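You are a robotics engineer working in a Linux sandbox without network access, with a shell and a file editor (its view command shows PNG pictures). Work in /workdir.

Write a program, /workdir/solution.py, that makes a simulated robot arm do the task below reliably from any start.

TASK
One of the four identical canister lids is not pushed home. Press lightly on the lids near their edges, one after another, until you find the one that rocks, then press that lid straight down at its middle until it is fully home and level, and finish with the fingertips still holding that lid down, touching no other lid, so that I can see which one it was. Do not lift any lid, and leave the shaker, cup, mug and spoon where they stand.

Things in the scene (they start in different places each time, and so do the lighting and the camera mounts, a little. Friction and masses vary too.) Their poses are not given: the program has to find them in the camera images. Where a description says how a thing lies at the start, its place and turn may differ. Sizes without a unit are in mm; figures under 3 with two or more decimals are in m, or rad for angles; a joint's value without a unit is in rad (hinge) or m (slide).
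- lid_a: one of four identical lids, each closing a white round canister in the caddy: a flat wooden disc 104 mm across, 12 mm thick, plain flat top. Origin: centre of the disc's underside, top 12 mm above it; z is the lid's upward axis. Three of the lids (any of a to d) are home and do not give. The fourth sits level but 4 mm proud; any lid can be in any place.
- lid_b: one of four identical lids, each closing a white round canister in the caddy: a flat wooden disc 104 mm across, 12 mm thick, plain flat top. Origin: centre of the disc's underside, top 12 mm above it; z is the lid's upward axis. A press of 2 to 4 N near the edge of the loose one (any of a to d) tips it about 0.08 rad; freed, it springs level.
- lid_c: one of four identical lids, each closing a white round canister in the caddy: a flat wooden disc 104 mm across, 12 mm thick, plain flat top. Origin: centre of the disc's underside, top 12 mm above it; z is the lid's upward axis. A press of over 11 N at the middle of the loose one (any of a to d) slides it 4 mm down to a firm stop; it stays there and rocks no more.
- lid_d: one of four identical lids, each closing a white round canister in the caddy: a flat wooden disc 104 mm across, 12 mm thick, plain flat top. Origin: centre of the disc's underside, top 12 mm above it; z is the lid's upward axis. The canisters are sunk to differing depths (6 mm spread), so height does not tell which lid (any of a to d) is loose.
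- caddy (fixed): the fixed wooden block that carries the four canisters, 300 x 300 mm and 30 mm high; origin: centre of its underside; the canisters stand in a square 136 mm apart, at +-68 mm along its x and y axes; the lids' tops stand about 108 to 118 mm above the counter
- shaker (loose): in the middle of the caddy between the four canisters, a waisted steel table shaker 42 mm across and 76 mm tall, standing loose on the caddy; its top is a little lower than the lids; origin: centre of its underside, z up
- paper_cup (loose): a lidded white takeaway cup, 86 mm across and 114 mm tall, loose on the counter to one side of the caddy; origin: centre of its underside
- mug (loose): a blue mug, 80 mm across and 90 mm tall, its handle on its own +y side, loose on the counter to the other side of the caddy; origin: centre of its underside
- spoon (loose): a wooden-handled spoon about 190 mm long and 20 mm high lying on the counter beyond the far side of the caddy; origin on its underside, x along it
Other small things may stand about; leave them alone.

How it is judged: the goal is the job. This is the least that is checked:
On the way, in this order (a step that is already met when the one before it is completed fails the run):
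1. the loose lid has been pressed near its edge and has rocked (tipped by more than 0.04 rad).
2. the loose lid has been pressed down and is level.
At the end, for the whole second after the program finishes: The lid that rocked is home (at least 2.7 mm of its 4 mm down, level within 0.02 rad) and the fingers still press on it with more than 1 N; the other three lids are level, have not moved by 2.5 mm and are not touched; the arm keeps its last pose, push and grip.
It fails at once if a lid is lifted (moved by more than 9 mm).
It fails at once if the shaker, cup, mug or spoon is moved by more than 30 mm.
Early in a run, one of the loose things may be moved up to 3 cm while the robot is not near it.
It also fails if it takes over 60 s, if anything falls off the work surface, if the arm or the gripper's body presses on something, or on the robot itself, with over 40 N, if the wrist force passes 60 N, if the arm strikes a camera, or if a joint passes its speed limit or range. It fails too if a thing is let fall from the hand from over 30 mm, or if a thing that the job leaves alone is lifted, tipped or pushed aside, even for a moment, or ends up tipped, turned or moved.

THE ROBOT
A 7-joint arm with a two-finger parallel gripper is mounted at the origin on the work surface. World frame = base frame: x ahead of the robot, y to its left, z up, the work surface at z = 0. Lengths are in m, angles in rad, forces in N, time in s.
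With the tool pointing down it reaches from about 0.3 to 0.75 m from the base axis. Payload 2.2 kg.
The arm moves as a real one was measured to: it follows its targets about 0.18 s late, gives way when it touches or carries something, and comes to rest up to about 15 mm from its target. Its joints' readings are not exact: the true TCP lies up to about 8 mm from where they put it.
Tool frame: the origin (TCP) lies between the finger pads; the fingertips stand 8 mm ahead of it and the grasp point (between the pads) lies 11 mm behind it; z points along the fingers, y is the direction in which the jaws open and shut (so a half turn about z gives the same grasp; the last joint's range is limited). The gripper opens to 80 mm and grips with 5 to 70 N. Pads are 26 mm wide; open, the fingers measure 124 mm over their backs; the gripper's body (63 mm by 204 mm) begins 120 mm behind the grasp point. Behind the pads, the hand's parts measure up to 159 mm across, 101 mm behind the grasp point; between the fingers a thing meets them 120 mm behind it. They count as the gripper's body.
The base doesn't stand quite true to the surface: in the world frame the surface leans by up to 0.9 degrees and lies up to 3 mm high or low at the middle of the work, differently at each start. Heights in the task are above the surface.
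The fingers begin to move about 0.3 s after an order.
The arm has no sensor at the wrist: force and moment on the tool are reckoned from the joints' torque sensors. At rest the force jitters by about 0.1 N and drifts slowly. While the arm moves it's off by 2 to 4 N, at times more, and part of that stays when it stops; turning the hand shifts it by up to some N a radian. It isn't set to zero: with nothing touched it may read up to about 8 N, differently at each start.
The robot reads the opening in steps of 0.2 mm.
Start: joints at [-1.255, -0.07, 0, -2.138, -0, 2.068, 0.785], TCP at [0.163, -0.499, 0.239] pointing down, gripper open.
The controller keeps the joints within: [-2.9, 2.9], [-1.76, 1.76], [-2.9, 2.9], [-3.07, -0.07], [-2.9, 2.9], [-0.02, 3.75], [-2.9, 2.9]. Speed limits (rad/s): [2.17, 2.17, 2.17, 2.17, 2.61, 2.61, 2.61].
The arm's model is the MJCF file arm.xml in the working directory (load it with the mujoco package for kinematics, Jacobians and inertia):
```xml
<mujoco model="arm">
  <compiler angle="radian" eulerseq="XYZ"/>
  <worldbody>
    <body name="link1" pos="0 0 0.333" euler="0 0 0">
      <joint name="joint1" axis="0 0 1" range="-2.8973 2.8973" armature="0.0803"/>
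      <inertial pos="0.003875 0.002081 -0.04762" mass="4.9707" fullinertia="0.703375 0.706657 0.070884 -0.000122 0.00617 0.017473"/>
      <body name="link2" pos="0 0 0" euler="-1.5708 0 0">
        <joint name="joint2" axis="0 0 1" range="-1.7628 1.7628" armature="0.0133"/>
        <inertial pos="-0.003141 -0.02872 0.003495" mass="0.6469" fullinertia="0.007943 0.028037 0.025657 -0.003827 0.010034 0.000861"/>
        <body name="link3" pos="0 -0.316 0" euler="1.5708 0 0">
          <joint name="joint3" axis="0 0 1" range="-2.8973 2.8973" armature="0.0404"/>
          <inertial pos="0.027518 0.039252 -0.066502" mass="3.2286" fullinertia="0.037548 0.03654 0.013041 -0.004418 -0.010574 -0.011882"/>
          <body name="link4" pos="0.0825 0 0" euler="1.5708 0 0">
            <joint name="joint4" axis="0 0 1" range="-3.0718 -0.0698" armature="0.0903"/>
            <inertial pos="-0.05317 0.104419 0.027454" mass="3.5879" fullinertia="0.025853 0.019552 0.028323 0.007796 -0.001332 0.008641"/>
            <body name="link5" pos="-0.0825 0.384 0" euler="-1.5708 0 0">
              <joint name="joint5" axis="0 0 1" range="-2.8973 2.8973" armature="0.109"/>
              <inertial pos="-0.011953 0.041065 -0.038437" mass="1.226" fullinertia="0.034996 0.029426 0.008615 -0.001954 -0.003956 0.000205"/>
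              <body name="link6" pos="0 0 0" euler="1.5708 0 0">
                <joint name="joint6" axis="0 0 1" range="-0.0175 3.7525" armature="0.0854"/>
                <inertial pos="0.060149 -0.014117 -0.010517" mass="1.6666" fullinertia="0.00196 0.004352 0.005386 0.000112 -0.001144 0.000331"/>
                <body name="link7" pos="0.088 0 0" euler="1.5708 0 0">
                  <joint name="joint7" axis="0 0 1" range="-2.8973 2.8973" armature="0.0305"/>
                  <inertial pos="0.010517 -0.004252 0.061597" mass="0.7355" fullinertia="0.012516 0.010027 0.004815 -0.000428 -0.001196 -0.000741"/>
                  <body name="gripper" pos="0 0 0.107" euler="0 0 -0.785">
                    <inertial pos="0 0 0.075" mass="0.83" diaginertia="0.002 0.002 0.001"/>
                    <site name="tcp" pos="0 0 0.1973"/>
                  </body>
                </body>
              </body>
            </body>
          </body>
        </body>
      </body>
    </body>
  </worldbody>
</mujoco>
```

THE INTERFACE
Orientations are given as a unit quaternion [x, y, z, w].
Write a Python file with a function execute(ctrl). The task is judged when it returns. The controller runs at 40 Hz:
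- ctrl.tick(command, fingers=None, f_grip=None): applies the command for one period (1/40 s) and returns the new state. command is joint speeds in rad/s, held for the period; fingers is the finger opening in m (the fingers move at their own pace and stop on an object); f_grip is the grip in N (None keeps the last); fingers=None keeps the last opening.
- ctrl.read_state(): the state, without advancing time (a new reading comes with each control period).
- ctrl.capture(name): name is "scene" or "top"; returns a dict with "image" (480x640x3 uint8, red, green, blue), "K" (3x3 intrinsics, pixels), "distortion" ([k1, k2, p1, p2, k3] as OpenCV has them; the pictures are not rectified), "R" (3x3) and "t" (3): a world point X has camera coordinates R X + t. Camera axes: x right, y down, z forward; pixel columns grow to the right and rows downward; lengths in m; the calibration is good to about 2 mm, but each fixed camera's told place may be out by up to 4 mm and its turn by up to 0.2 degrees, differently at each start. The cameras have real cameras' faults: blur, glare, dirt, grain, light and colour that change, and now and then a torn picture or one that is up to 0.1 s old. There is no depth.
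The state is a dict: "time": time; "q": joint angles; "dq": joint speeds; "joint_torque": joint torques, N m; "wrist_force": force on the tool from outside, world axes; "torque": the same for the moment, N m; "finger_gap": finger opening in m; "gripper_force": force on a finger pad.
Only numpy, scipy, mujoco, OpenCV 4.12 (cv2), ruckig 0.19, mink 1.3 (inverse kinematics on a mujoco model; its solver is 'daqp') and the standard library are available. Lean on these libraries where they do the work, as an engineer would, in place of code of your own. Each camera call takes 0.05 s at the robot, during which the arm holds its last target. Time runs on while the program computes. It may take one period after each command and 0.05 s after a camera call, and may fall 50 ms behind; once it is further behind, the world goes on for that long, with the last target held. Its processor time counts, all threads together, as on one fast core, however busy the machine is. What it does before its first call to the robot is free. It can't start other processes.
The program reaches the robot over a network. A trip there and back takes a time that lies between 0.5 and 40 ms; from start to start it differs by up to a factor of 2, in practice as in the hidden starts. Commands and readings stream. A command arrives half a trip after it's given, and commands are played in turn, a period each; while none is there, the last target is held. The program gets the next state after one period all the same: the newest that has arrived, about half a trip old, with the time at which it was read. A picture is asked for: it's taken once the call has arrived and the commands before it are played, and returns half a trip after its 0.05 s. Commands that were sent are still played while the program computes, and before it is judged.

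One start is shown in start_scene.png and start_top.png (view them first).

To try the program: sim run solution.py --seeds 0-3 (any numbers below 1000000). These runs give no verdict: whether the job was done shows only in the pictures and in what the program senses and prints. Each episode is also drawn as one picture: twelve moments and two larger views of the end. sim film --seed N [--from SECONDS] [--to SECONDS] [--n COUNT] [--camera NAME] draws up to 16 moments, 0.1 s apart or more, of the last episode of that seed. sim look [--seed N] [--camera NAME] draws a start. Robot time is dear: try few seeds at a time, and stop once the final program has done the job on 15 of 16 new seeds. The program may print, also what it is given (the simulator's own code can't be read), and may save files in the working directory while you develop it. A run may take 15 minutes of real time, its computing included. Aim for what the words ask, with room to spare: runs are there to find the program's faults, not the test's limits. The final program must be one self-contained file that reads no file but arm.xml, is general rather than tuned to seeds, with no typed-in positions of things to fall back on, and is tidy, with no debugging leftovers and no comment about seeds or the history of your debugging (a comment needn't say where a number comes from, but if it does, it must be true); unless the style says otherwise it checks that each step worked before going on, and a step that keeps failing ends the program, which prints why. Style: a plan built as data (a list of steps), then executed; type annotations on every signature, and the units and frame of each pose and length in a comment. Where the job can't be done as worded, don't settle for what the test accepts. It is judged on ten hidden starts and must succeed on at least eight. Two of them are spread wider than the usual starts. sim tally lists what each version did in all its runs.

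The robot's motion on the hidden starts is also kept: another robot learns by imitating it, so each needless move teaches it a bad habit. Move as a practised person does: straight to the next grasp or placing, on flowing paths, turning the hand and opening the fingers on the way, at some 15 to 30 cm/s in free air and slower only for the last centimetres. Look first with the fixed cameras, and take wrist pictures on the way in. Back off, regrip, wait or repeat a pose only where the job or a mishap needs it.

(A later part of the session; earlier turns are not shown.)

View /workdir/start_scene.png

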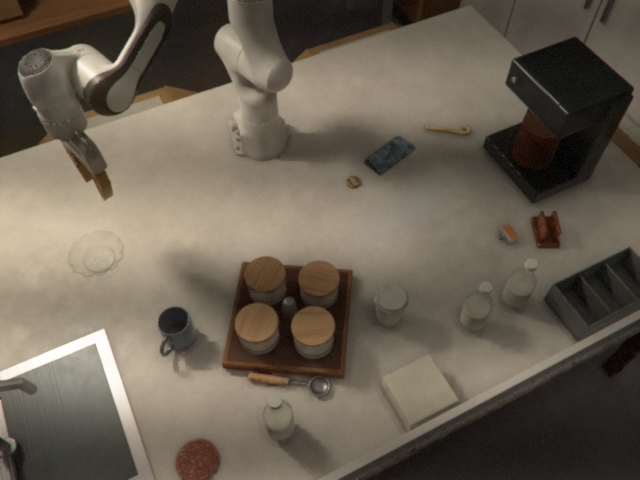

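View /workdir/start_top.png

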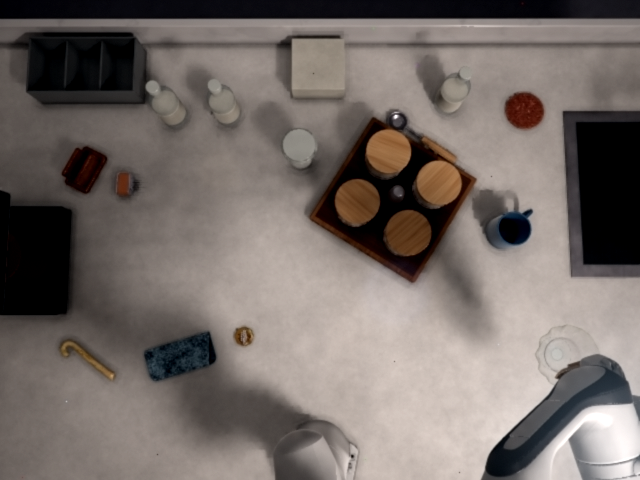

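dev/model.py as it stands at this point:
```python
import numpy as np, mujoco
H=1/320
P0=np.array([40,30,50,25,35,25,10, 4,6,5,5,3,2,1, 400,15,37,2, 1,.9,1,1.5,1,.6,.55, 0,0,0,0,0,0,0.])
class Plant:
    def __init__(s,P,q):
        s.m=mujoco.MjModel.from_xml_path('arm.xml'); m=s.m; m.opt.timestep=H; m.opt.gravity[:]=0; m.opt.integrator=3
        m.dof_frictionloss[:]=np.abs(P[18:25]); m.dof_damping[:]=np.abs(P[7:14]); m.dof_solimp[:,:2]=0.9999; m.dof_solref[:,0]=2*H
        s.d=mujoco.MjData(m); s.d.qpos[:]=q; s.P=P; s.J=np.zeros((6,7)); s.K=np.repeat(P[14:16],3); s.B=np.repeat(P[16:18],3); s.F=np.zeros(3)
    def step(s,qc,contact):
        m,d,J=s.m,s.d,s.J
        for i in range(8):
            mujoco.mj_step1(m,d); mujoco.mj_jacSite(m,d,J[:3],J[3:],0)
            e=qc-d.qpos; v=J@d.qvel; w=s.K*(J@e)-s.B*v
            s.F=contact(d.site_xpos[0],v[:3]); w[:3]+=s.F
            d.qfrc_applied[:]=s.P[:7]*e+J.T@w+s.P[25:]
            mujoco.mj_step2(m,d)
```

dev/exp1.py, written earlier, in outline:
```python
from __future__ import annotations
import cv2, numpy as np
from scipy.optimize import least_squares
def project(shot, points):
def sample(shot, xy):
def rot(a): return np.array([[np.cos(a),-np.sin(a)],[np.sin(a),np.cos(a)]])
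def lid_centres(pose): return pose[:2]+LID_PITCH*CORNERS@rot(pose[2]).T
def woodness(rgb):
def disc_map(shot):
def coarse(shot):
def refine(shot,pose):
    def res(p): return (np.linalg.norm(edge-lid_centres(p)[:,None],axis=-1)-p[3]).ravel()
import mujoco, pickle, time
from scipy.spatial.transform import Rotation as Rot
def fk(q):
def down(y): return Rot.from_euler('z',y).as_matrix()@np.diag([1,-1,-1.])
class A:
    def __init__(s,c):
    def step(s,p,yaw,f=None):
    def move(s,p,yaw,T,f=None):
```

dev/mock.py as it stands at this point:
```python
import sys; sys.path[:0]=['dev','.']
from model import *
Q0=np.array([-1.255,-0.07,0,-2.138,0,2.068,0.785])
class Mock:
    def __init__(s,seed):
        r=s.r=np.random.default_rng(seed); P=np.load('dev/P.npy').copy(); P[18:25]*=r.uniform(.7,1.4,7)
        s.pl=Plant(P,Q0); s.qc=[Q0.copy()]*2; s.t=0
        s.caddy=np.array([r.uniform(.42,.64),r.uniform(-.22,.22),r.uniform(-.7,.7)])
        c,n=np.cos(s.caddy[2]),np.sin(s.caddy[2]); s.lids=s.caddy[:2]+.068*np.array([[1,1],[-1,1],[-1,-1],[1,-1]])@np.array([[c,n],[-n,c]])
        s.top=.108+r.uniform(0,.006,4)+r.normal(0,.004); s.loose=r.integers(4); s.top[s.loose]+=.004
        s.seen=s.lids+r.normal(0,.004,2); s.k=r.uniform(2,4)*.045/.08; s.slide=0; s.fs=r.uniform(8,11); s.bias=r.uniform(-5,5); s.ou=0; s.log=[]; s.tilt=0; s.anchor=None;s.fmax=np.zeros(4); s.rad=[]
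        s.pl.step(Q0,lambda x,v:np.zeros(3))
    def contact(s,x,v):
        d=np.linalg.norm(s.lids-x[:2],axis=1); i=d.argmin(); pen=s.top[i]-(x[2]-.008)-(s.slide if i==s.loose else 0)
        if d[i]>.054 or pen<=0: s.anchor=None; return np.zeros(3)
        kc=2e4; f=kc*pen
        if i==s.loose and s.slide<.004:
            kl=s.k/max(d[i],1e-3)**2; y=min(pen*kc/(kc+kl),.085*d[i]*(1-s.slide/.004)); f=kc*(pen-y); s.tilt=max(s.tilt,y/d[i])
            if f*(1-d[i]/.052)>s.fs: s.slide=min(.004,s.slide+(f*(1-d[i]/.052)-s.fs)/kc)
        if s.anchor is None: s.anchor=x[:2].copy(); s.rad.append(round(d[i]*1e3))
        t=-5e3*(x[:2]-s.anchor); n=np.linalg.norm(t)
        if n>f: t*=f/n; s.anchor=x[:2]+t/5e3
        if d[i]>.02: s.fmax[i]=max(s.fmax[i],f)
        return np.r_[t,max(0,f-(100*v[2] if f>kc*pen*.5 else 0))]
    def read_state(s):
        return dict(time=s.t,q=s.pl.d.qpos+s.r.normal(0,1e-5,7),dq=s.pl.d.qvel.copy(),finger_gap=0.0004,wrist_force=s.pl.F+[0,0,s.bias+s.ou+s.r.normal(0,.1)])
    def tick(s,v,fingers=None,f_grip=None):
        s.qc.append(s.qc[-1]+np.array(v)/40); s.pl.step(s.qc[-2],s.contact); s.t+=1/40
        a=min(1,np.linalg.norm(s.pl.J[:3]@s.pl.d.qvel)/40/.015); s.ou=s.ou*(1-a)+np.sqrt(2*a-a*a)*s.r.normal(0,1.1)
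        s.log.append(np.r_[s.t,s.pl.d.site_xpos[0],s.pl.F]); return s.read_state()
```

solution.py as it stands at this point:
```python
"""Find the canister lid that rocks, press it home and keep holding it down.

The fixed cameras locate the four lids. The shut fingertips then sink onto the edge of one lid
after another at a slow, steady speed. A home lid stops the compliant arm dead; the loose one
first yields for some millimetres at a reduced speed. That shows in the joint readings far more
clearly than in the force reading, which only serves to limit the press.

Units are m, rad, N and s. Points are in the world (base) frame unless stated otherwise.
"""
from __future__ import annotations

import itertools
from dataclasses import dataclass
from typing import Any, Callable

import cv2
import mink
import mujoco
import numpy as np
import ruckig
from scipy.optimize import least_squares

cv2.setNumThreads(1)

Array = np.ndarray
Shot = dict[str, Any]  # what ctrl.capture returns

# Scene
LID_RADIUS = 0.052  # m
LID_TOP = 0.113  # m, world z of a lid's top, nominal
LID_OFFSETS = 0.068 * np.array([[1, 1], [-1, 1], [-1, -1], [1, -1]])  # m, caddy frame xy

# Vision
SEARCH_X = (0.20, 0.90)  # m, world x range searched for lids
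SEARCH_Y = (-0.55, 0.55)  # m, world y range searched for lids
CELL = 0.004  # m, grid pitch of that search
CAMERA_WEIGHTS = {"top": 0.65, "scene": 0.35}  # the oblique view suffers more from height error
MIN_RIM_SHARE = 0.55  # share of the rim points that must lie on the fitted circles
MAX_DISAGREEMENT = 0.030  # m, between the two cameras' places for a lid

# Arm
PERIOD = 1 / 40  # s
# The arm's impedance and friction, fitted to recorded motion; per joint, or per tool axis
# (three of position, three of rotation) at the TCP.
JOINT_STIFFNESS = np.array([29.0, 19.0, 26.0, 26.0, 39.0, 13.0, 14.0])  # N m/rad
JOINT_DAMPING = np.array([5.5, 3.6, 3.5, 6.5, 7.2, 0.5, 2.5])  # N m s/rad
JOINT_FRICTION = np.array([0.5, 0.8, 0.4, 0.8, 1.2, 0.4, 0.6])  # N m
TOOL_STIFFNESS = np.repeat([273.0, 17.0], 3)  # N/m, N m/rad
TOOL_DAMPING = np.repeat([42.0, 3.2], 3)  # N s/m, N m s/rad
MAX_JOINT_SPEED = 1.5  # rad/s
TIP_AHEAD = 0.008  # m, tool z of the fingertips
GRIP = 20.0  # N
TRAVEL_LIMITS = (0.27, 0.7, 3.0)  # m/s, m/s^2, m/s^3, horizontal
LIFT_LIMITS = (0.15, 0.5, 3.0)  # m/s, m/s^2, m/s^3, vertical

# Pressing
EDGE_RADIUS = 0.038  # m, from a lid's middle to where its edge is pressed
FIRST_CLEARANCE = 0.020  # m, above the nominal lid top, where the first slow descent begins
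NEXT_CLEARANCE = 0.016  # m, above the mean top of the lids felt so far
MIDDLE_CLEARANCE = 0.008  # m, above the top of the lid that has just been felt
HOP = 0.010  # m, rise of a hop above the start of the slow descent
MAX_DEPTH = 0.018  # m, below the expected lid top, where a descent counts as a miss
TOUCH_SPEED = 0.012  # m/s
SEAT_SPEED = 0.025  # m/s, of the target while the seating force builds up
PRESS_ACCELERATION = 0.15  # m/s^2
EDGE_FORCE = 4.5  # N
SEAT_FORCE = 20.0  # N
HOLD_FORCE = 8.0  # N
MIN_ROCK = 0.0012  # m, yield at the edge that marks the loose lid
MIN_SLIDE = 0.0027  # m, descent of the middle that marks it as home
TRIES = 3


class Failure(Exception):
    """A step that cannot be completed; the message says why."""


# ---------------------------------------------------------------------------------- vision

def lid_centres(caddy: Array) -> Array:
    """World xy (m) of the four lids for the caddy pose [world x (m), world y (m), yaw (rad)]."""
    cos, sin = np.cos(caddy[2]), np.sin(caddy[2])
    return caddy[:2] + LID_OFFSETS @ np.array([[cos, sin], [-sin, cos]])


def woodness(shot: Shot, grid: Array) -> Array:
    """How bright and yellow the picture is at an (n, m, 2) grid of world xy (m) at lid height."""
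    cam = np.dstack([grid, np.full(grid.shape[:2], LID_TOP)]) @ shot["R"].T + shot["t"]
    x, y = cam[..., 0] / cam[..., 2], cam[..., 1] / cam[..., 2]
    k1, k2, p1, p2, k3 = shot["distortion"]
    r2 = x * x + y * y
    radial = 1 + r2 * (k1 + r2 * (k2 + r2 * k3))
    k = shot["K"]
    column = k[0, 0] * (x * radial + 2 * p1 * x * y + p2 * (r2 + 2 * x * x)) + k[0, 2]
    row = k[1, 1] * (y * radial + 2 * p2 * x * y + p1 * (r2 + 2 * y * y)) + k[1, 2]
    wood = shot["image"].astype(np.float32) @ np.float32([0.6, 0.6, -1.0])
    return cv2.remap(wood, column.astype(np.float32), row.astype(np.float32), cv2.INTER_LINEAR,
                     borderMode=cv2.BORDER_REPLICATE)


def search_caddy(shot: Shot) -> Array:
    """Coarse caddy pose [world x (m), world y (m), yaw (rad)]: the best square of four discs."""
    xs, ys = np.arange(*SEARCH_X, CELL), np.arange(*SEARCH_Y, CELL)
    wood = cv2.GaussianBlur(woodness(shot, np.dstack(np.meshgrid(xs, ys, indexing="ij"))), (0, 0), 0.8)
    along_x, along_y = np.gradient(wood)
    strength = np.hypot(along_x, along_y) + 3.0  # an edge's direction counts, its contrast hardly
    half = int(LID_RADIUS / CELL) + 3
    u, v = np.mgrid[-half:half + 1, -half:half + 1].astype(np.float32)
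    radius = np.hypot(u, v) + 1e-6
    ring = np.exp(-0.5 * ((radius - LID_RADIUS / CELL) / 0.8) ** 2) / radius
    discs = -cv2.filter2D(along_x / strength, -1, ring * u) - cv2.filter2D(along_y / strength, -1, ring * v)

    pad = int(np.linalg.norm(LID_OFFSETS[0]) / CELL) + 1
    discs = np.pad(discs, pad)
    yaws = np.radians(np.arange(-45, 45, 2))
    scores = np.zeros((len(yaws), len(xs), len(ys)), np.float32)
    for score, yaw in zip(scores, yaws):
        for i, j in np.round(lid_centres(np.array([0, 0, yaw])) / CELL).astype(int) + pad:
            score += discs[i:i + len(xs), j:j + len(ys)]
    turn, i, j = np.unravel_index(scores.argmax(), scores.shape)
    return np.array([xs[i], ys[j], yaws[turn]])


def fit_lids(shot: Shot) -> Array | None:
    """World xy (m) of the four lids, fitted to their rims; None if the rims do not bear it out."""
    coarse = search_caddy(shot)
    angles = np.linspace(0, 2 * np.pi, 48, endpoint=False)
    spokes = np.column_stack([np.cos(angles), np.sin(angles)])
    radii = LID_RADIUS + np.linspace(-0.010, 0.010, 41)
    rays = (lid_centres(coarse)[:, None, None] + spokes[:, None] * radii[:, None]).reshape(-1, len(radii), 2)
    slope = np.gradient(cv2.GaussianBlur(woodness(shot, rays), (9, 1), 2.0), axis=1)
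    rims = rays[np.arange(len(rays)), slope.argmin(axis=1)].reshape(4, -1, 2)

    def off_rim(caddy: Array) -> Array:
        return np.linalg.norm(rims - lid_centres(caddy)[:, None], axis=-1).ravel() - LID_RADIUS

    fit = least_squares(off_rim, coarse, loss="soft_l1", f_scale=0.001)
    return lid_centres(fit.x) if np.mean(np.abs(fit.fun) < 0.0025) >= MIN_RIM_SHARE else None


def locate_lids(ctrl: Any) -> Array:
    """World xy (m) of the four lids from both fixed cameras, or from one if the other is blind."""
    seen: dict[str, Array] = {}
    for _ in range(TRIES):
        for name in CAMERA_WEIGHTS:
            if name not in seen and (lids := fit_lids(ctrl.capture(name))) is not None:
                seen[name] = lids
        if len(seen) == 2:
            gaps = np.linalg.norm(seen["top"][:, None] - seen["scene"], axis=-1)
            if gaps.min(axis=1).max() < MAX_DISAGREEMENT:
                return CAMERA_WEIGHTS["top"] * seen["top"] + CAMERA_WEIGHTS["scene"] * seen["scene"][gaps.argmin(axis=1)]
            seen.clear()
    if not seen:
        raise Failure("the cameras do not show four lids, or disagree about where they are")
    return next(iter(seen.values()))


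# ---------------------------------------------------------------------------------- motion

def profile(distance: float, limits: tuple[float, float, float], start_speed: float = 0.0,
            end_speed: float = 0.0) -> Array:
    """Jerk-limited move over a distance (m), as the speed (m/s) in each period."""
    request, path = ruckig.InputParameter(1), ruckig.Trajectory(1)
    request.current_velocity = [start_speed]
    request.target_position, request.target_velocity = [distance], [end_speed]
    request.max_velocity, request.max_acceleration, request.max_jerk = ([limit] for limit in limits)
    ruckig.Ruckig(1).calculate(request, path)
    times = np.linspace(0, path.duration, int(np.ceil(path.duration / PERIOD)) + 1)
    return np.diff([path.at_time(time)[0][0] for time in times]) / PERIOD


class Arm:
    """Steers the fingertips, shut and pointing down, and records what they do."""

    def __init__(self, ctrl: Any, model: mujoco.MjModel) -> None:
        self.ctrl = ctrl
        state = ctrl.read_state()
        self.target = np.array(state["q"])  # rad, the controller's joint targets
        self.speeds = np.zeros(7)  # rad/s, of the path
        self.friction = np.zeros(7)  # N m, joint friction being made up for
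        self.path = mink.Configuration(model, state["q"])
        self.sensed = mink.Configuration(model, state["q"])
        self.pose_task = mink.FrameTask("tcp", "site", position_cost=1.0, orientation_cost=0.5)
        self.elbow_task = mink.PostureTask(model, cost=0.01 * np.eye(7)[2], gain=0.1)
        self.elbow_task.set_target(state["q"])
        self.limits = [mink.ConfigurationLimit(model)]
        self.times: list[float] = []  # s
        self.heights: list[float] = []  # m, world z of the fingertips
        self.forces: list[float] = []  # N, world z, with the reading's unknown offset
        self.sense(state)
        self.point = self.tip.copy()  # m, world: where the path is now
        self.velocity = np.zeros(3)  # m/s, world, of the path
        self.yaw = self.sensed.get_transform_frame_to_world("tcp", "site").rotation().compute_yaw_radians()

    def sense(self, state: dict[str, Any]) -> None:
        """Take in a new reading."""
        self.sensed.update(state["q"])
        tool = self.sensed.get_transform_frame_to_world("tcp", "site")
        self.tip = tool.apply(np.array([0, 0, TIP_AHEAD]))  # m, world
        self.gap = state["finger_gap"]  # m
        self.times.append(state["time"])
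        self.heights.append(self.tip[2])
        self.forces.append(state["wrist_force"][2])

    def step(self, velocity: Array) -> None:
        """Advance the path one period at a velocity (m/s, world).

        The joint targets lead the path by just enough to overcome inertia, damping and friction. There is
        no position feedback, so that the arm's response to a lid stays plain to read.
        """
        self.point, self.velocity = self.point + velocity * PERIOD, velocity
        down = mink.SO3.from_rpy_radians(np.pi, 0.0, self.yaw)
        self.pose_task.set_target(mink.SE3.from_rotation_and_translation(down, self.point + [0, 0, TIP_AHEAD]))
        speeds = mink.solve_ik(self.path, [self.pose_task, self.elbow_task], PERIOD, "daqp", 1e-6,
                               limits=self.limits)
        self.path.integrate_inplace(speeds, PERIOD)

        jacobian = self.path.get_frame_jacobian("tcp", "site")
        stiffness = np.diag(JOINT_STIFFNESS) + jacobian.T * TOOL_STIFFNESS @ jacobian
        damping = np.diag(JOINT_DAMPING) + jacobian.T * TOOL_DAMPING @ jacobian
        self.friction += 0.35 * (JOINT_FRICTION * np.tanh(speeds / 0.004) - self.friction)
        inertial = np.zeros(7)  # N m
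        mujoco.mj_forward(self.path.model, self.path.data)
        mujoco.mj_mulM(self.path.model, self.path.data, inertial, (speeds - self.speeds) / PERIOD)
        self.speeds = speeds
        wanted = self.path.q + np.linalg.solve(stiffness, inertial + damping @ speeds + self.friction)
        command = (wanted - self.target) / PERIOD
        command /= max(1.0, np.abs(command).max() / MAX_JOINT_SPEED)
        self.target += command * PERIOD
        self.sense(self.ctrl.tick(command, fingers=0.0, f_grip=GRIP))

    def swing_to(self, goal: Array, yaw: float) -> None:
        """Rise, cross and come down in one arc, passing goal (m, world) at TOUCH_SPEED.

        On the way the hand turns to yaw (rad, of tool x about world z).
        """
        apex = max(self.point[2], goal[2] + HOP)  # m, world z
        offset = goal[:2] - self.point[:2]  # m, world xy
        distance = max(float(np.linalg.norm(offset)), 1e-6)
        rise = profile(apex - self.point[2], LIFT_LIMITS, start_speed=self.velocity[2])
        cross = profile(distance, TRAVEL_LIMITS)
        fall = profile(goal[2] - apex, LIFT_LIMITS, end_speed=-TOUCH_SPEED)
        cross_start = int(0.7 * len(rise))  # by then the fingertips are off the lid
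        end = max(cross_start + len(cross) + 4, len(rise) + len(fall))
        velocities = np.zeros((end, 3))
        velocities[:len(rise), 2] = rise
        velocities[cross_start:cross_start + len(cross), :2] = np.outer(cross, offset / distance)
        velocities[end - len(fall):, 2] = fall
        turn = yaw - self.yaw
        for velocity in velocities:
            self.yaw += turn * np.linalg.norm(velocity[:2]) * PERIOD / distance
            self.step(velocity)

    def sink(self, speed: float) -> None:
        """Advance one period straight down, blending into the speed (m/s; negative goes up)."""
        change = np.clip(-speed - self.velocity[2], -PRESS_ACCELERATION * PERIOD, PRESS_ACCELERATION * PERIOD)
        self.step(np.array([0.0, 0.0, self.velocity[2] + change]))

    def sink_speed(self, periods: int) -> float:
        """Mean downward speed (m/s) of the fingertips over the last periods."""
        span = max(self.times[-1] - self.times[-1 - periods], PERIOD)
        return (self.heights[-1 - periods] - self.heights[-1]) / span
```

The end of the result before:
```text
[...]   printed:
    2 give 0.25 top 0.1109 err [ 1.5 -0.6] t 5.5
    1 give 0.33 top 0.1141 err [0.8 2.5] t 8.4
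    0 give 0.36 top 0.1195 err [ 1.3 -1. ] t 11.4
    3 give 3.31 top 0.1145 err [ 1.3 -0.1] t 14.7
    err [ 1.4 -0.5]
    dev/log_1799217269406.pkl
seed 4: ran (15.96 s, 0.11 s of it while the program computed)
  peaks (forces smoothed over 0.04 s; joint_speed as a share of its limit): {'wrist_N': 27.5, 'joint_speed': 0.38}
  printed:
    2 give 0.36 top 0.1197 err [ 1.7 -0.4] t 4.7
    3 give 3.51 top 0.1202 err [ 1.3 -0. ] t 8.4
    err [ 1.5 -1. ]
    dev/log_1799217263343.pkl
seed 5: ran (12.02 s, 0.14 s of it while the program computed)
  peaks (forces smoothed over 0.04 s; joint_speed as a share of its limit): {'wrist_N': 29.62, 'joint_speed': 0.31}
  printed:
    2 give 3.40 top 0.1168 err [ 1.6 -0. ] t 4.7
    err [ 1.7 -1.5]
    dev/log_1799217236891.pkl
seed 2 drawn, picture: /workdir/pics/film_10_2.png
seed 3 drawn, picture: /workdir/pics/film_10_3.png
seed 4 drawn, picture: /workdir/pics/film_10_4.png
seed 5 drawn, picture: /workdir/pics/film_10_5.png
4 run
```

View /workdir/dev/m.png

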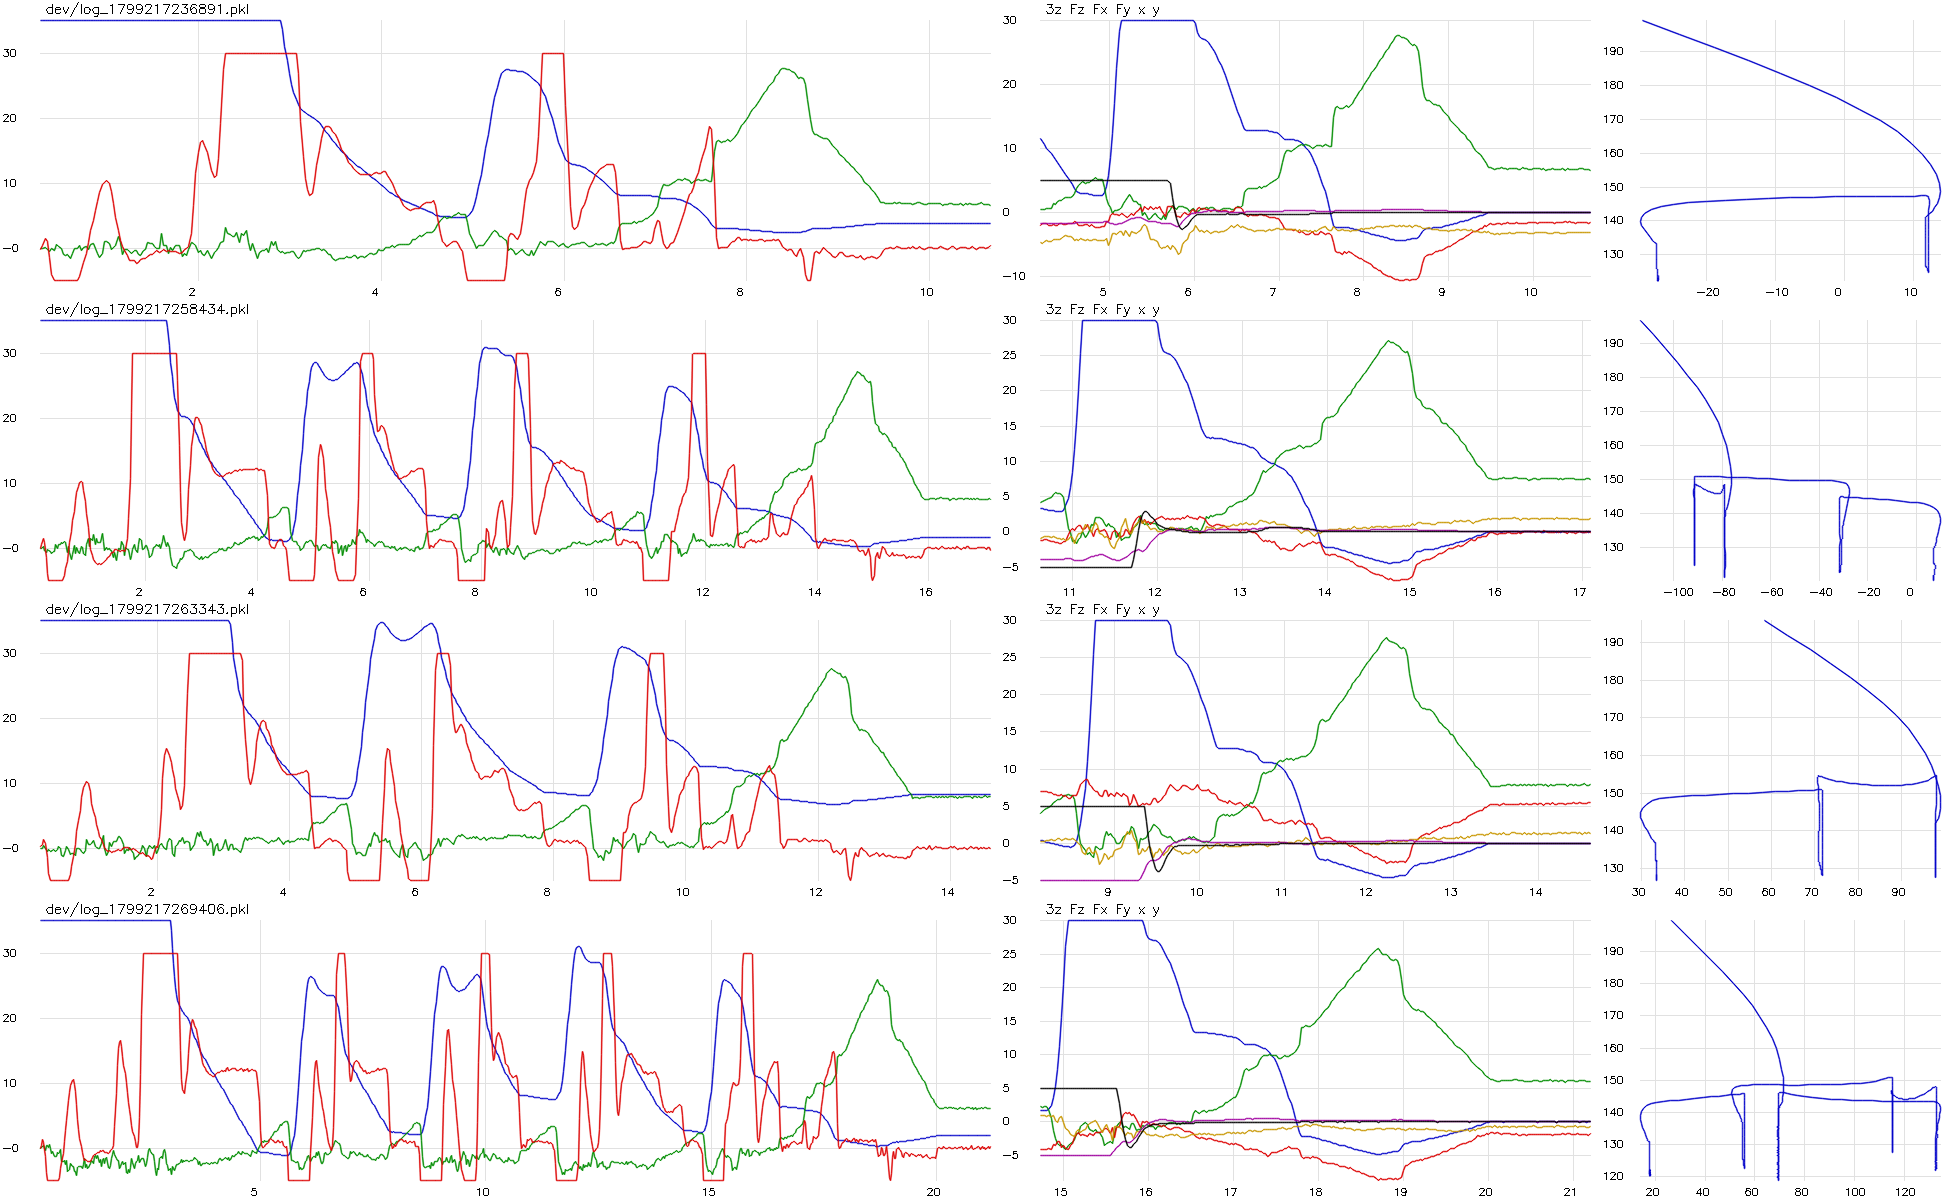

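```bash
cd /workdir; cat > dev/fit2.py <<'E'
import pickle,glob,sys; sys.path.insert(0,'dev')
from model import *
from exp1 import fk
from scipy.optimize import least_squares
from multiprocessing import Pool
np.set_printoptions(precision=2,suppress=True,linewidth=160)
runs=[]
for f in sorted(glob.glob('dev/log_*.pkl'))[:4]:
    L,_,q0=pickle.load(open(f,'rb')); qc=np.array([-1.255,-0.07,0,-2.138,0,2.068,0.785])+np.cumsum([s['cmd'] for s in L],0)/40
    runs.append((L,qc))
for f in sorted(glob.glob('dev/exp_*.pkl')):
    L=pickle.load(open(f,'rb'))[0]; runs.append((L,np.array([s['qc'] for s in L])))
segs=[]
for r,(L,qc) in enumerate(runs):
    z=np.array([fk(s['q'])[0][2] for s in L]); free=z>0.1325; free[:3]=False
    e=np.flatnonzero(np.diff(np.r_[0,free,0]))
    segs+=[(r,a,b) for a,b in zip(e[::2],e[1::2]) if b-a>20]
def roll(P,dl,seg):
    r,a,b=seg; L,qc=runs[r]; pl=Plant(P,L[a]['q']); pl.d.qvel[:]=L[a]['dq']; out=[]; d=max(dl[r],0); k=int(d); w=d-k
    for i in range(a+1,b):
        pl.step((1-w)*qc[max(i-k,0)]+w*qc[max(i-k-1,0)],lambda x,v:np.zeros(3)); e=pl.d.qpos-L[i]['q']; out.append(np.r_[e*0.3,pl.J[:3]@e,0.1*pl.J[:3]@(pl.d.qvel-L[i]['dq'])])
    return np.array(out)*1e3
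S=np.r_[np.abs(P0[:25]),np.ones(7)*.3]
def res(u): return np.r_[np.concatenate([roll(P0+u[:32]*S,1.5+u[32:],s)[::3].ravel() for s in segs]),u*3]
if __name__=='__main__':
    pool=Pool(4)
    def jac(u):
        r=pool.map(res,[u]+[u+0.02*e for e in np.eye(len(u))]); return (np.array(r[1:])-r[0]).T/0.02
    f=least_squares(res,np.r_[(np.load('dev/P.npy')-P0)/S,np.zeros(len(runs))],jac,max_nfev=14,verbose=1); P=P0+f.x[:32]*S; print(P,1.5+f.x[32:]); np.save('dev/P2.npy',P)
    for r in range(len(runs)): print(np.sqrt((np.vstack([roll(P,1.5+f.x[32:],s) for s in segs if s[0]==r])**2).mean(0)))
E
time OMP_NUM_THREADS=1 python3 dev/fit2.py
```

View /workdir/pics/film_10_3.png

```text
The maximum number of function evaluations is exceeded.
Function evaluations 14, initial cost 8.3333e+03, final cost 1.7779e+03, first-order optimality 1.52e+00.
[ 57.95  55.43  55.19  22.14  54.99  62.75  16.78   8.87   9.17   7.09   6.32   5.31   6.64   2.21 348.59  13.35  27.97   1.86   0.96   1.33   0.8    1.26
   1.96   1.07   0.66   0.05   0.29   0.47   0.19  -0.56   0.02   0.16] [2.79 2.79 2.82 2.83 2.87 2.88]
[0.37 0.63 0.4  0.63 0.   0.49 0.27 0.99 0.88 0.93 0.46 0.31 0.31]
[0.46 0.66 0.38 0.42 0.   0.82 0.36 0.9  0.86 0.95 0.48 0.4  0.36]
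[0.5  0.59 0.67 0.6  0.   0.64 0.26 0.91 1.   0.9  0.41 0.32 0.33]
[0.4  0.6  0.3  0.62 0.   0.52 0.25 0.88 0.95 0.95 0.42 0.39 0.31]
[0.44 0.8  0.31 0.71 0.28 0.52 0.15 0.97 0.73 0.77 0.2  0.16 0.15]
[0.29 0.64 0.33 0.63 0.22 0.5  0.16 0.9  0.59 0.77 0.18 0.18 0.14]

real	2m21.690s
user	7m26.226s
sys	0m1.698s
```

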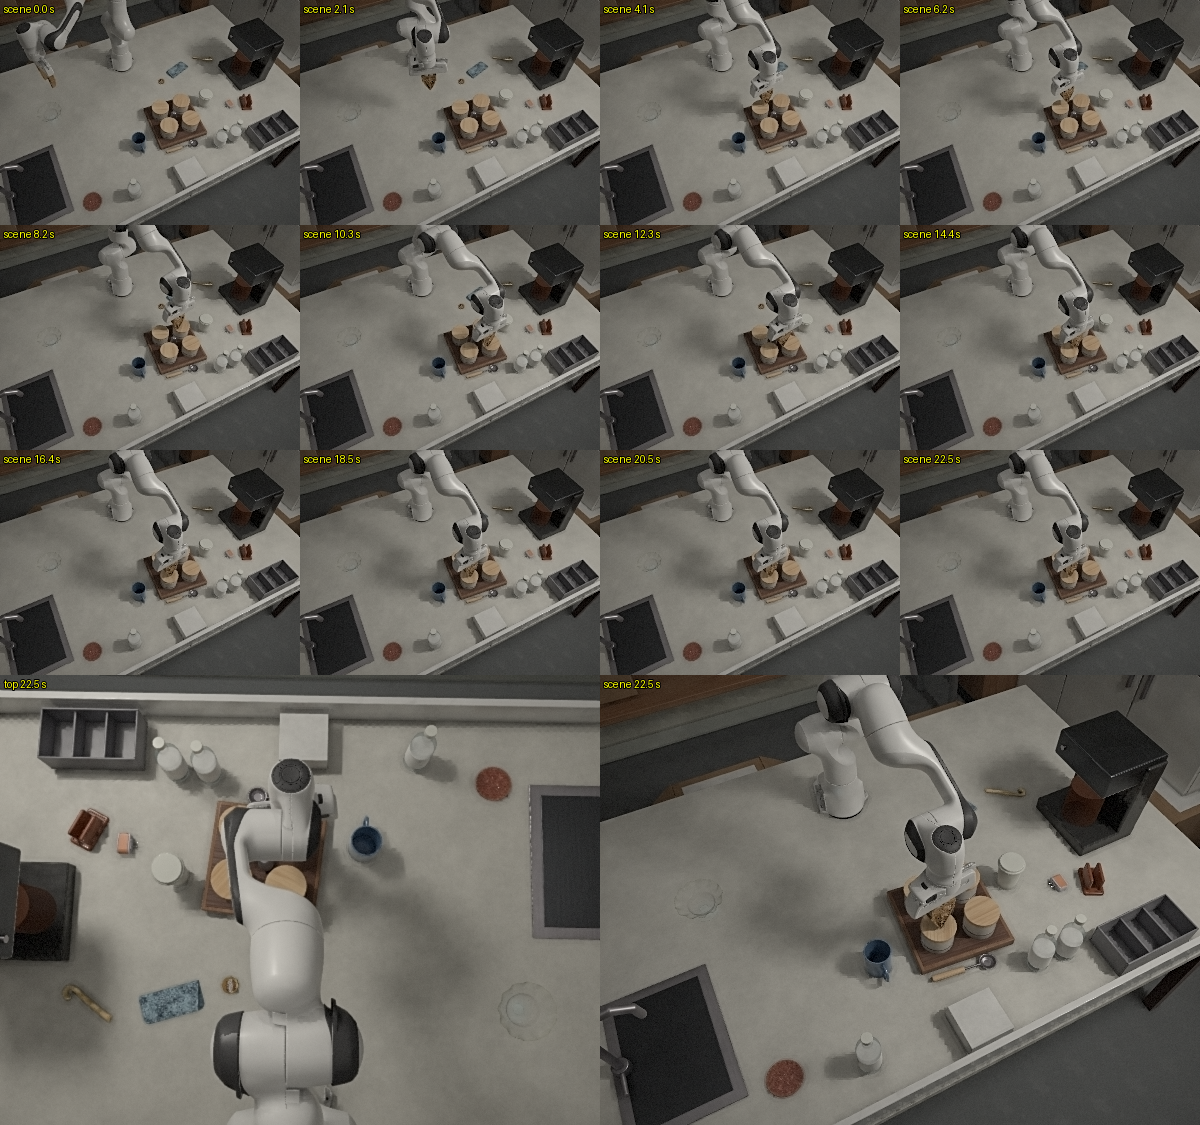

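```bash
cd /workdir; cp dev/P2.npy dev/P.npy; python3 - <<'E'
s=open('solution.py').read()
def rep(a,b):
    global s
    assert a in s,a
    s=s.replace(a,b)
rep("29.0, 19.0, 26.0, 26.0, 39.0, 13.0, 14.0","58.0, 55.0, 55.0, 22.0, 55.0, 63.0, 17.0")
rep("5.5, 3.6, 3.5, 6.5, 7.2, 0.5, 2.5","8.9, 9.2, 7.1, 6.3, 5.3, 6.6, 2.2")
rep("0.5, 0.8, 0.4, 0.8, 1.2, 0.4, 0.6","0.9, 1.25, 0.75, 1.2, 1.8, 1.0, 0.6")
rep("[273.0, 17.0]","[350.0, 13.0]"); rep("[42.0, 3.2]","[28.0, 1.9]")
a=s.index("FIRST_CLEARANCE =");b=s.index("class Failure")
s=s[:a]+'''EDGE_RETREAT = 0.007  # m, towards the middle after the fingertips have missed the lid
FIRST_CLEARANCE = 0.023  # m, above the nominal lid top, where the first slow descent begins
NEXT_CLEARANCE = 0.019  # m, above the mean top of the lids felt so far
MIDDLE_CLEARANCE = 0.008  # m, above the top of the lid that has just been felt
HOP = 0.008  # m, rise of a hop above the start of the slow descent
MAX_DEPTH = 0.018  # m, below the expected lid top, where a descent counts as a miss
MAX_LEAD = 0.025  # m, of the path below the fingertips, where a descent ends whatever the force
TOUCH_SPEED = 0.013  # m/s
STALL_SPEED = 0.2 * TOUCH_SPEED  # m/s; pressed on a rigid lid, the arm still creeps a little
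YIELD_RANGE = 0.0065  # m, above the stop; the loose lid's whole yield lies within it
MIN_YIELD = 0.0012  # m, at the edge, that marks the loose lid
MIN_SLIDE = 0.0030  # m, at the middle, that marks it as home
TOUCH_FORCE = 4.5  # N, of a light press
SEAT_FORCES = (20.0, 28.0)  # N, first and second try
HOLD_FORCE = 9.0  # N
PUSH_RATE = 22.0  # N/s
MAX_PUSH = 40.0  # N
TRIES = 3


'''+s[b:]
rep("from typing import Any, Callable","from typing import Any, Literal")
rep("        self.yaw = self.sensed.get_transform_frame_to_world(\"tcp\", \"site\").rotation().compute_yaw_radians()\n",
"        self.push = 0.0  # N, straight down, asked for on top of following the path\n        tool = self.path.get_transform_frame_to_world(\"tcp\", \"site\")\n        self.yaw = tool.rotation().compute_yaw_radians()  # rad, of tool x about world z\n")
rep('''        wanted = self.path.q + np.linalg.solve(stiffness, inertial + damping @ speeds + self.friction)
''','''        pushing = jacobian[2] * self.push  # N m; tool z points down
        wanted = self.path.q + np.linalg.solve(stiffness, inertial + damping @ speeds + self.friction + pushing)
''')
rep('''        turn = yaw - self.yaw
        for velocity in velocities:
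''','''        turn = yaw - self.yaw
        self.push = 0.0
        for velocity in velocities:
''')
rep("        self.gap = state[\"finger_gap\"]  # m\n","        self.gap = state[\"finger_gap\"]  # m\n")
rep("        cross_start = int(0.7 * len(rise))","        cross_start = int(0.6 * len(rise))")
a=s.index("    def sink(")
s=s[:a]+'''    def touch(self, lowest: float) -> Touch | None:
        """Sink at TOUCH_SPEED into a light press; None if nothing is met above lowest (m, world z)."""
        if self.gap > 0.003:
            raise Failure("the fingers have not shut")
        first = len(self.times) - 8
        while self.tip[2] > lowest:
            self.step(np.array([0.0, 0.0, -TOUCH_SPEED]))
            heights, forces = np.array(self.heights[first:]), np.array(self.forces[first:])
            # The force reading wanders as the arm moves, so its zero is taken just above the lid.
            clear = max(8, np.count_nonzero(heights > heights[-1] + 0.005))
            zero = float(forces[clear - 8:clear].mean())
            stalled = heights[-7] - heights[-1] < STALL_SPEED * 6 * PERIOD
            if (stalled and forces[-1] - zero > TOUCH_FORCE) or self.tip[2] - self.point[2] > MAX_LEAD:
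                return Touch(heights[-1], measure_yield(np.array(self.times[first:]), heights), zero)
        return None

    def press(self, force: float, zero: float) -> None:
        """Raise or ease the downward push until it is force (N) above the reading's zero (N)."""
        sign = np.sign(force - self.load(zero))
        while sign * (force - self.load(zero)) > PUSH_RATE * 0.1:  # the rest is already under way
            self.push += sign * PUSH_RATE * PERIOD
            if abs(self.push) > MAX_PUSH:
                raise Failure(f"the press on the lid does not come to {force:.0f} N")
            self.step(0.5 * self.velocity)
        for _ in range(6):
            self.step(np.zeros(3))

    def load(self, zero: float) -> float:
        """The present force on the fingertips (N, world z) above the reading's zero (N)."""
        return float(np.mean(self.forces[-2:])) - zero


# ------------------------------------------------------------------------------------ plan

@dataclass(frozen=True)
class Step:
    """Either "rock" (press a lid's edge lightly) or "seat" (press its middle, if it has rocked)."""

    action: Literal["rock", "seat"]
    lid: int
    middle: Array  # m, world xy of the lid's middle
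    outward: Array  # unit vector, world xy, from the middle to the edge that is pressed
    yaw: float  # rad, of tool x about world z


def make_plan(lids: Array, start: Array) -> list[Step]:
    """The shortest tour of the lids (m, world xy) from start (m, world xy), with one in reserve.

    The hand faces along its reach, and the lids are pressed on their left or right edge, so the
    fingertips' narrow side lies across the rim. The reserve tour takes the opposite edges.
    """
    centre = lids.mean(axis=0)
    yaw = float(np.arctan2(centre[1], centre[0]))
    left = np.array([-np.sin(yaw), np.cos(yaw)])
    inward = np.where(((lids - centre) @ left > 0)[:, None], -left, left)
    edges = lids + EDGE_RADIUS * inward

    def length(order: tuple[int, ...]) -> float:
        return float(np.linalg.norm(np.diff([start, *edges[list(order)]], axis=0), axis=1).sum())

    tour = min(itertools.permutations(range(len(lids))), key=length)
    return [Step(action, lid, lids[lid], side * inward[lid], yaw)
            for side, order in ((1, tour), (-1, tour[::-1]))
            for lid in order
            for action in ("rock", "seat")]


def rock(arm: Arm, step: Step, tops: dict[int, float]) -> bool:
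    """Press a lid's edge lightly and tell whether it rocked; notes its top (m, world z) in tops."""
    expected = float(np.mean(list(tops.values()))) if tops else LID_TOP  # m, world z
    clearance = NEXT_CLEARANCE if tops else FIRST_CLEARANCE
    for attempt in range(TRIES):
        spot = step.middle + (EDGE_RADIUS - attempt * EDGE_RETREAT) * step.outward  # m, world xy
        arm.swing_to(np.append(spot, expected + clearance), step.yaw)
        touch = arm.touch(expected - MAX_DEPTH)
        if touch is not None:
            tops[step.lid] = touch.height + touch.yielded
            rocked = touch.yielded > MIN_YIELD
            print(f"lid {step.lid}: edge yields {touch.yielded * 1000:.1f} mm, {'rocks' if rocked else 'firm'}")
            return rocked
    raise Failure(f"the fingertips keep missing the edge of lid {step.lid}")


def seat(arm: Arm, step: Step, top: float) -> bool:
    """Press the middle of a lid whose top is at top (m, world z); tell whether it is held home."""
    arm.swing_to(np.append(step.middle, top + MIDDLE_CLEARANCE), step.yaw)
    touch = arm.touch(top - MAX_DEPTH)
    if touch is None:
        raise Failure(f"the fingertips do not meet the middle of lid {step.lid}")
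    for force in SEAT_FORCES:
        arm.press(force, touch.zero)
        arm.press(HOLD_FORCE, touch.zero)  # eased, so that the arm's flex does not count as slide
        slide, load = touch.height - arm.tip[2], arm.load(touch.zero)
        print(f"lid {step.lid}: middle is {slide * 1000:.1f} mm down after {force:.0f} N, held with {load:.0f} N")
        if slide > MIN_SLIDE and load > TOUCH_FORCE:
            return True
    return False


def run_plan(arm: Arm, plan: list[Step]) -> int:
    """Carry out the steps until a lid is held home, and return that lid."""
    tops: dict[int, float] = {}  # m, world z of the lids felt so far
    rocked = False
    for step in plan:
        if step.action == "rock":
            rocked = rock(arm, step, tops)
        elif rocked and seat(arm, step, tops[step.lid]):
            return step.lid
    raise Failure("in two tours, no lid both rocked and slid home")


def execute(ctrl: Any) -> None:
    """Do the job, or print why it cannot be done."""
    model = mujoco.MjModel.from_xml_path("arm.xml")
    try:
        lids = locate_lids(ctrl)  # m, world xy
        arm = Arm(ctrl, model)
        lid = run_plan(arm, make_plan(lids, arm.tip[:2]))
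        print(f"done: holding lid {lid} home at x = {lids[lid, 0]:.3f} m, y = {lids[lid, 1]:.3f} m")
    except Failure as failure:
        print(f"stopped: {failure}")
'''
rep('''class Arm:''','''@dataclass(frozen=True)
class Touch:
    """What a light press has found."""

    height: float  # m, world z at which the fingertips stopped
    yielded: float  # m, that they sank at reduced speed before stopping
    zero: float  # N, world z force reading just before contact


def measure_yield(times: Array, heights: Array) -> float:
    """Distance (m) sunk between last having full speed and stalling, from times (s) and world z (m)."""
    sunk = -np.gradient(heights)
    speeds = sunk / np.maximum(np.gradient(times), PERIOD / 2)
    full = min(speeds[heights < heights[-1] + YIELD_RANGE].max(), TOUCH_SPEED)
    slowed = np.flatnonzero(speeds >= min(0.8 * full, full))[-1] + 1
    return float(sunk[slowed:][speeds[slowed:] > STALL_SPEED].sum())


class Arm:''')
s=s.replace("speeds >= min(0.8 * full, full))[-1]","speeds >= 0.8 * full)[-1]")
open('solution.py','w').write(s)
m=open('dev/mock.py').read()
m=m.replace("[Q0.copy()]*2","[Q0.copy()]*4").replace("s.qc[-2]","s.qc[-4]").replace("P[18:25]*=r.uniform(.7,1.4,7)","P[18:25]*=r.uniform(.7,1.4,7); P[:18]*=r.uniform(.87,1.15,18)")
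open('dev/mock.py','w').write(m)
E
cat > dev/t2.py <<'E'
from mock import *
import solution as m, io, contextlib, re
from multiprocessing import Pool
m.locate_lids=lambda c:c.seen
def one(seed):
    c=Mock(seed); o=io.StringIO()
    with contextlib.redirect_stdout(o): m.execute(c)
    o=o.getvalue(); Y=[(int(a)==c.loose,float(b)) for a,b in re.findall(r'lid (\d): edge yields (\S+)',o)]
    ok=('holding lid %d'%c.loose in o) and c.slide>.0039 and c.tilt>.06
    L=np.array(c.log)
    return seed,ok,Y,c.t,c.fmax.max(),L[-1,6],L[:,6].max(),o,c.rad
if __name__=='__main__':
    R=Pool(4).map(one,range(int(sys.argv[1])))
    print('ok',sum(r[1] for r in R),len(R))
    Y=np.array([y for r in R for y in r[2]]); p=[0,1,5,50,95,99,100]
    print('loose',np.percentile(Y[Y[:,0]==1,1],p),'home',np.percentile(Y[Y[:,0]==0,1],p))
    for k,n in zip(range(3,7),'t edgeF hold peak'.split()): print(n,np.percentile([r[k] for r in R],p).round(1))
    for r in R:
        if not r[1] or any((y>1.2)!=l for l,y in r[2]): print(r[0],r[1],r[8],r[7])
E
OMP_NUM_THREADS=1 python3 dev/t2.py 200
```

```text
ok 200 200
loose [1.7   1.999 2.2   2.75  3.3   3.401 3.5  ] home [0.1 0.1 0.1 0.2 0.3 0.3 0.4]
t [ 8.2  8.5  9.  13.4 20.  20.6 20.7]
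edgeF [ 5.5  5.9  6.2  7.4  9.   9.3 10.2]
hold [ 5.   6.8  7.4  9.1 10.7 11.6 11.9]
peak [17.2 17.5 18.1 19.8 21.7 22.3 22.6]
```

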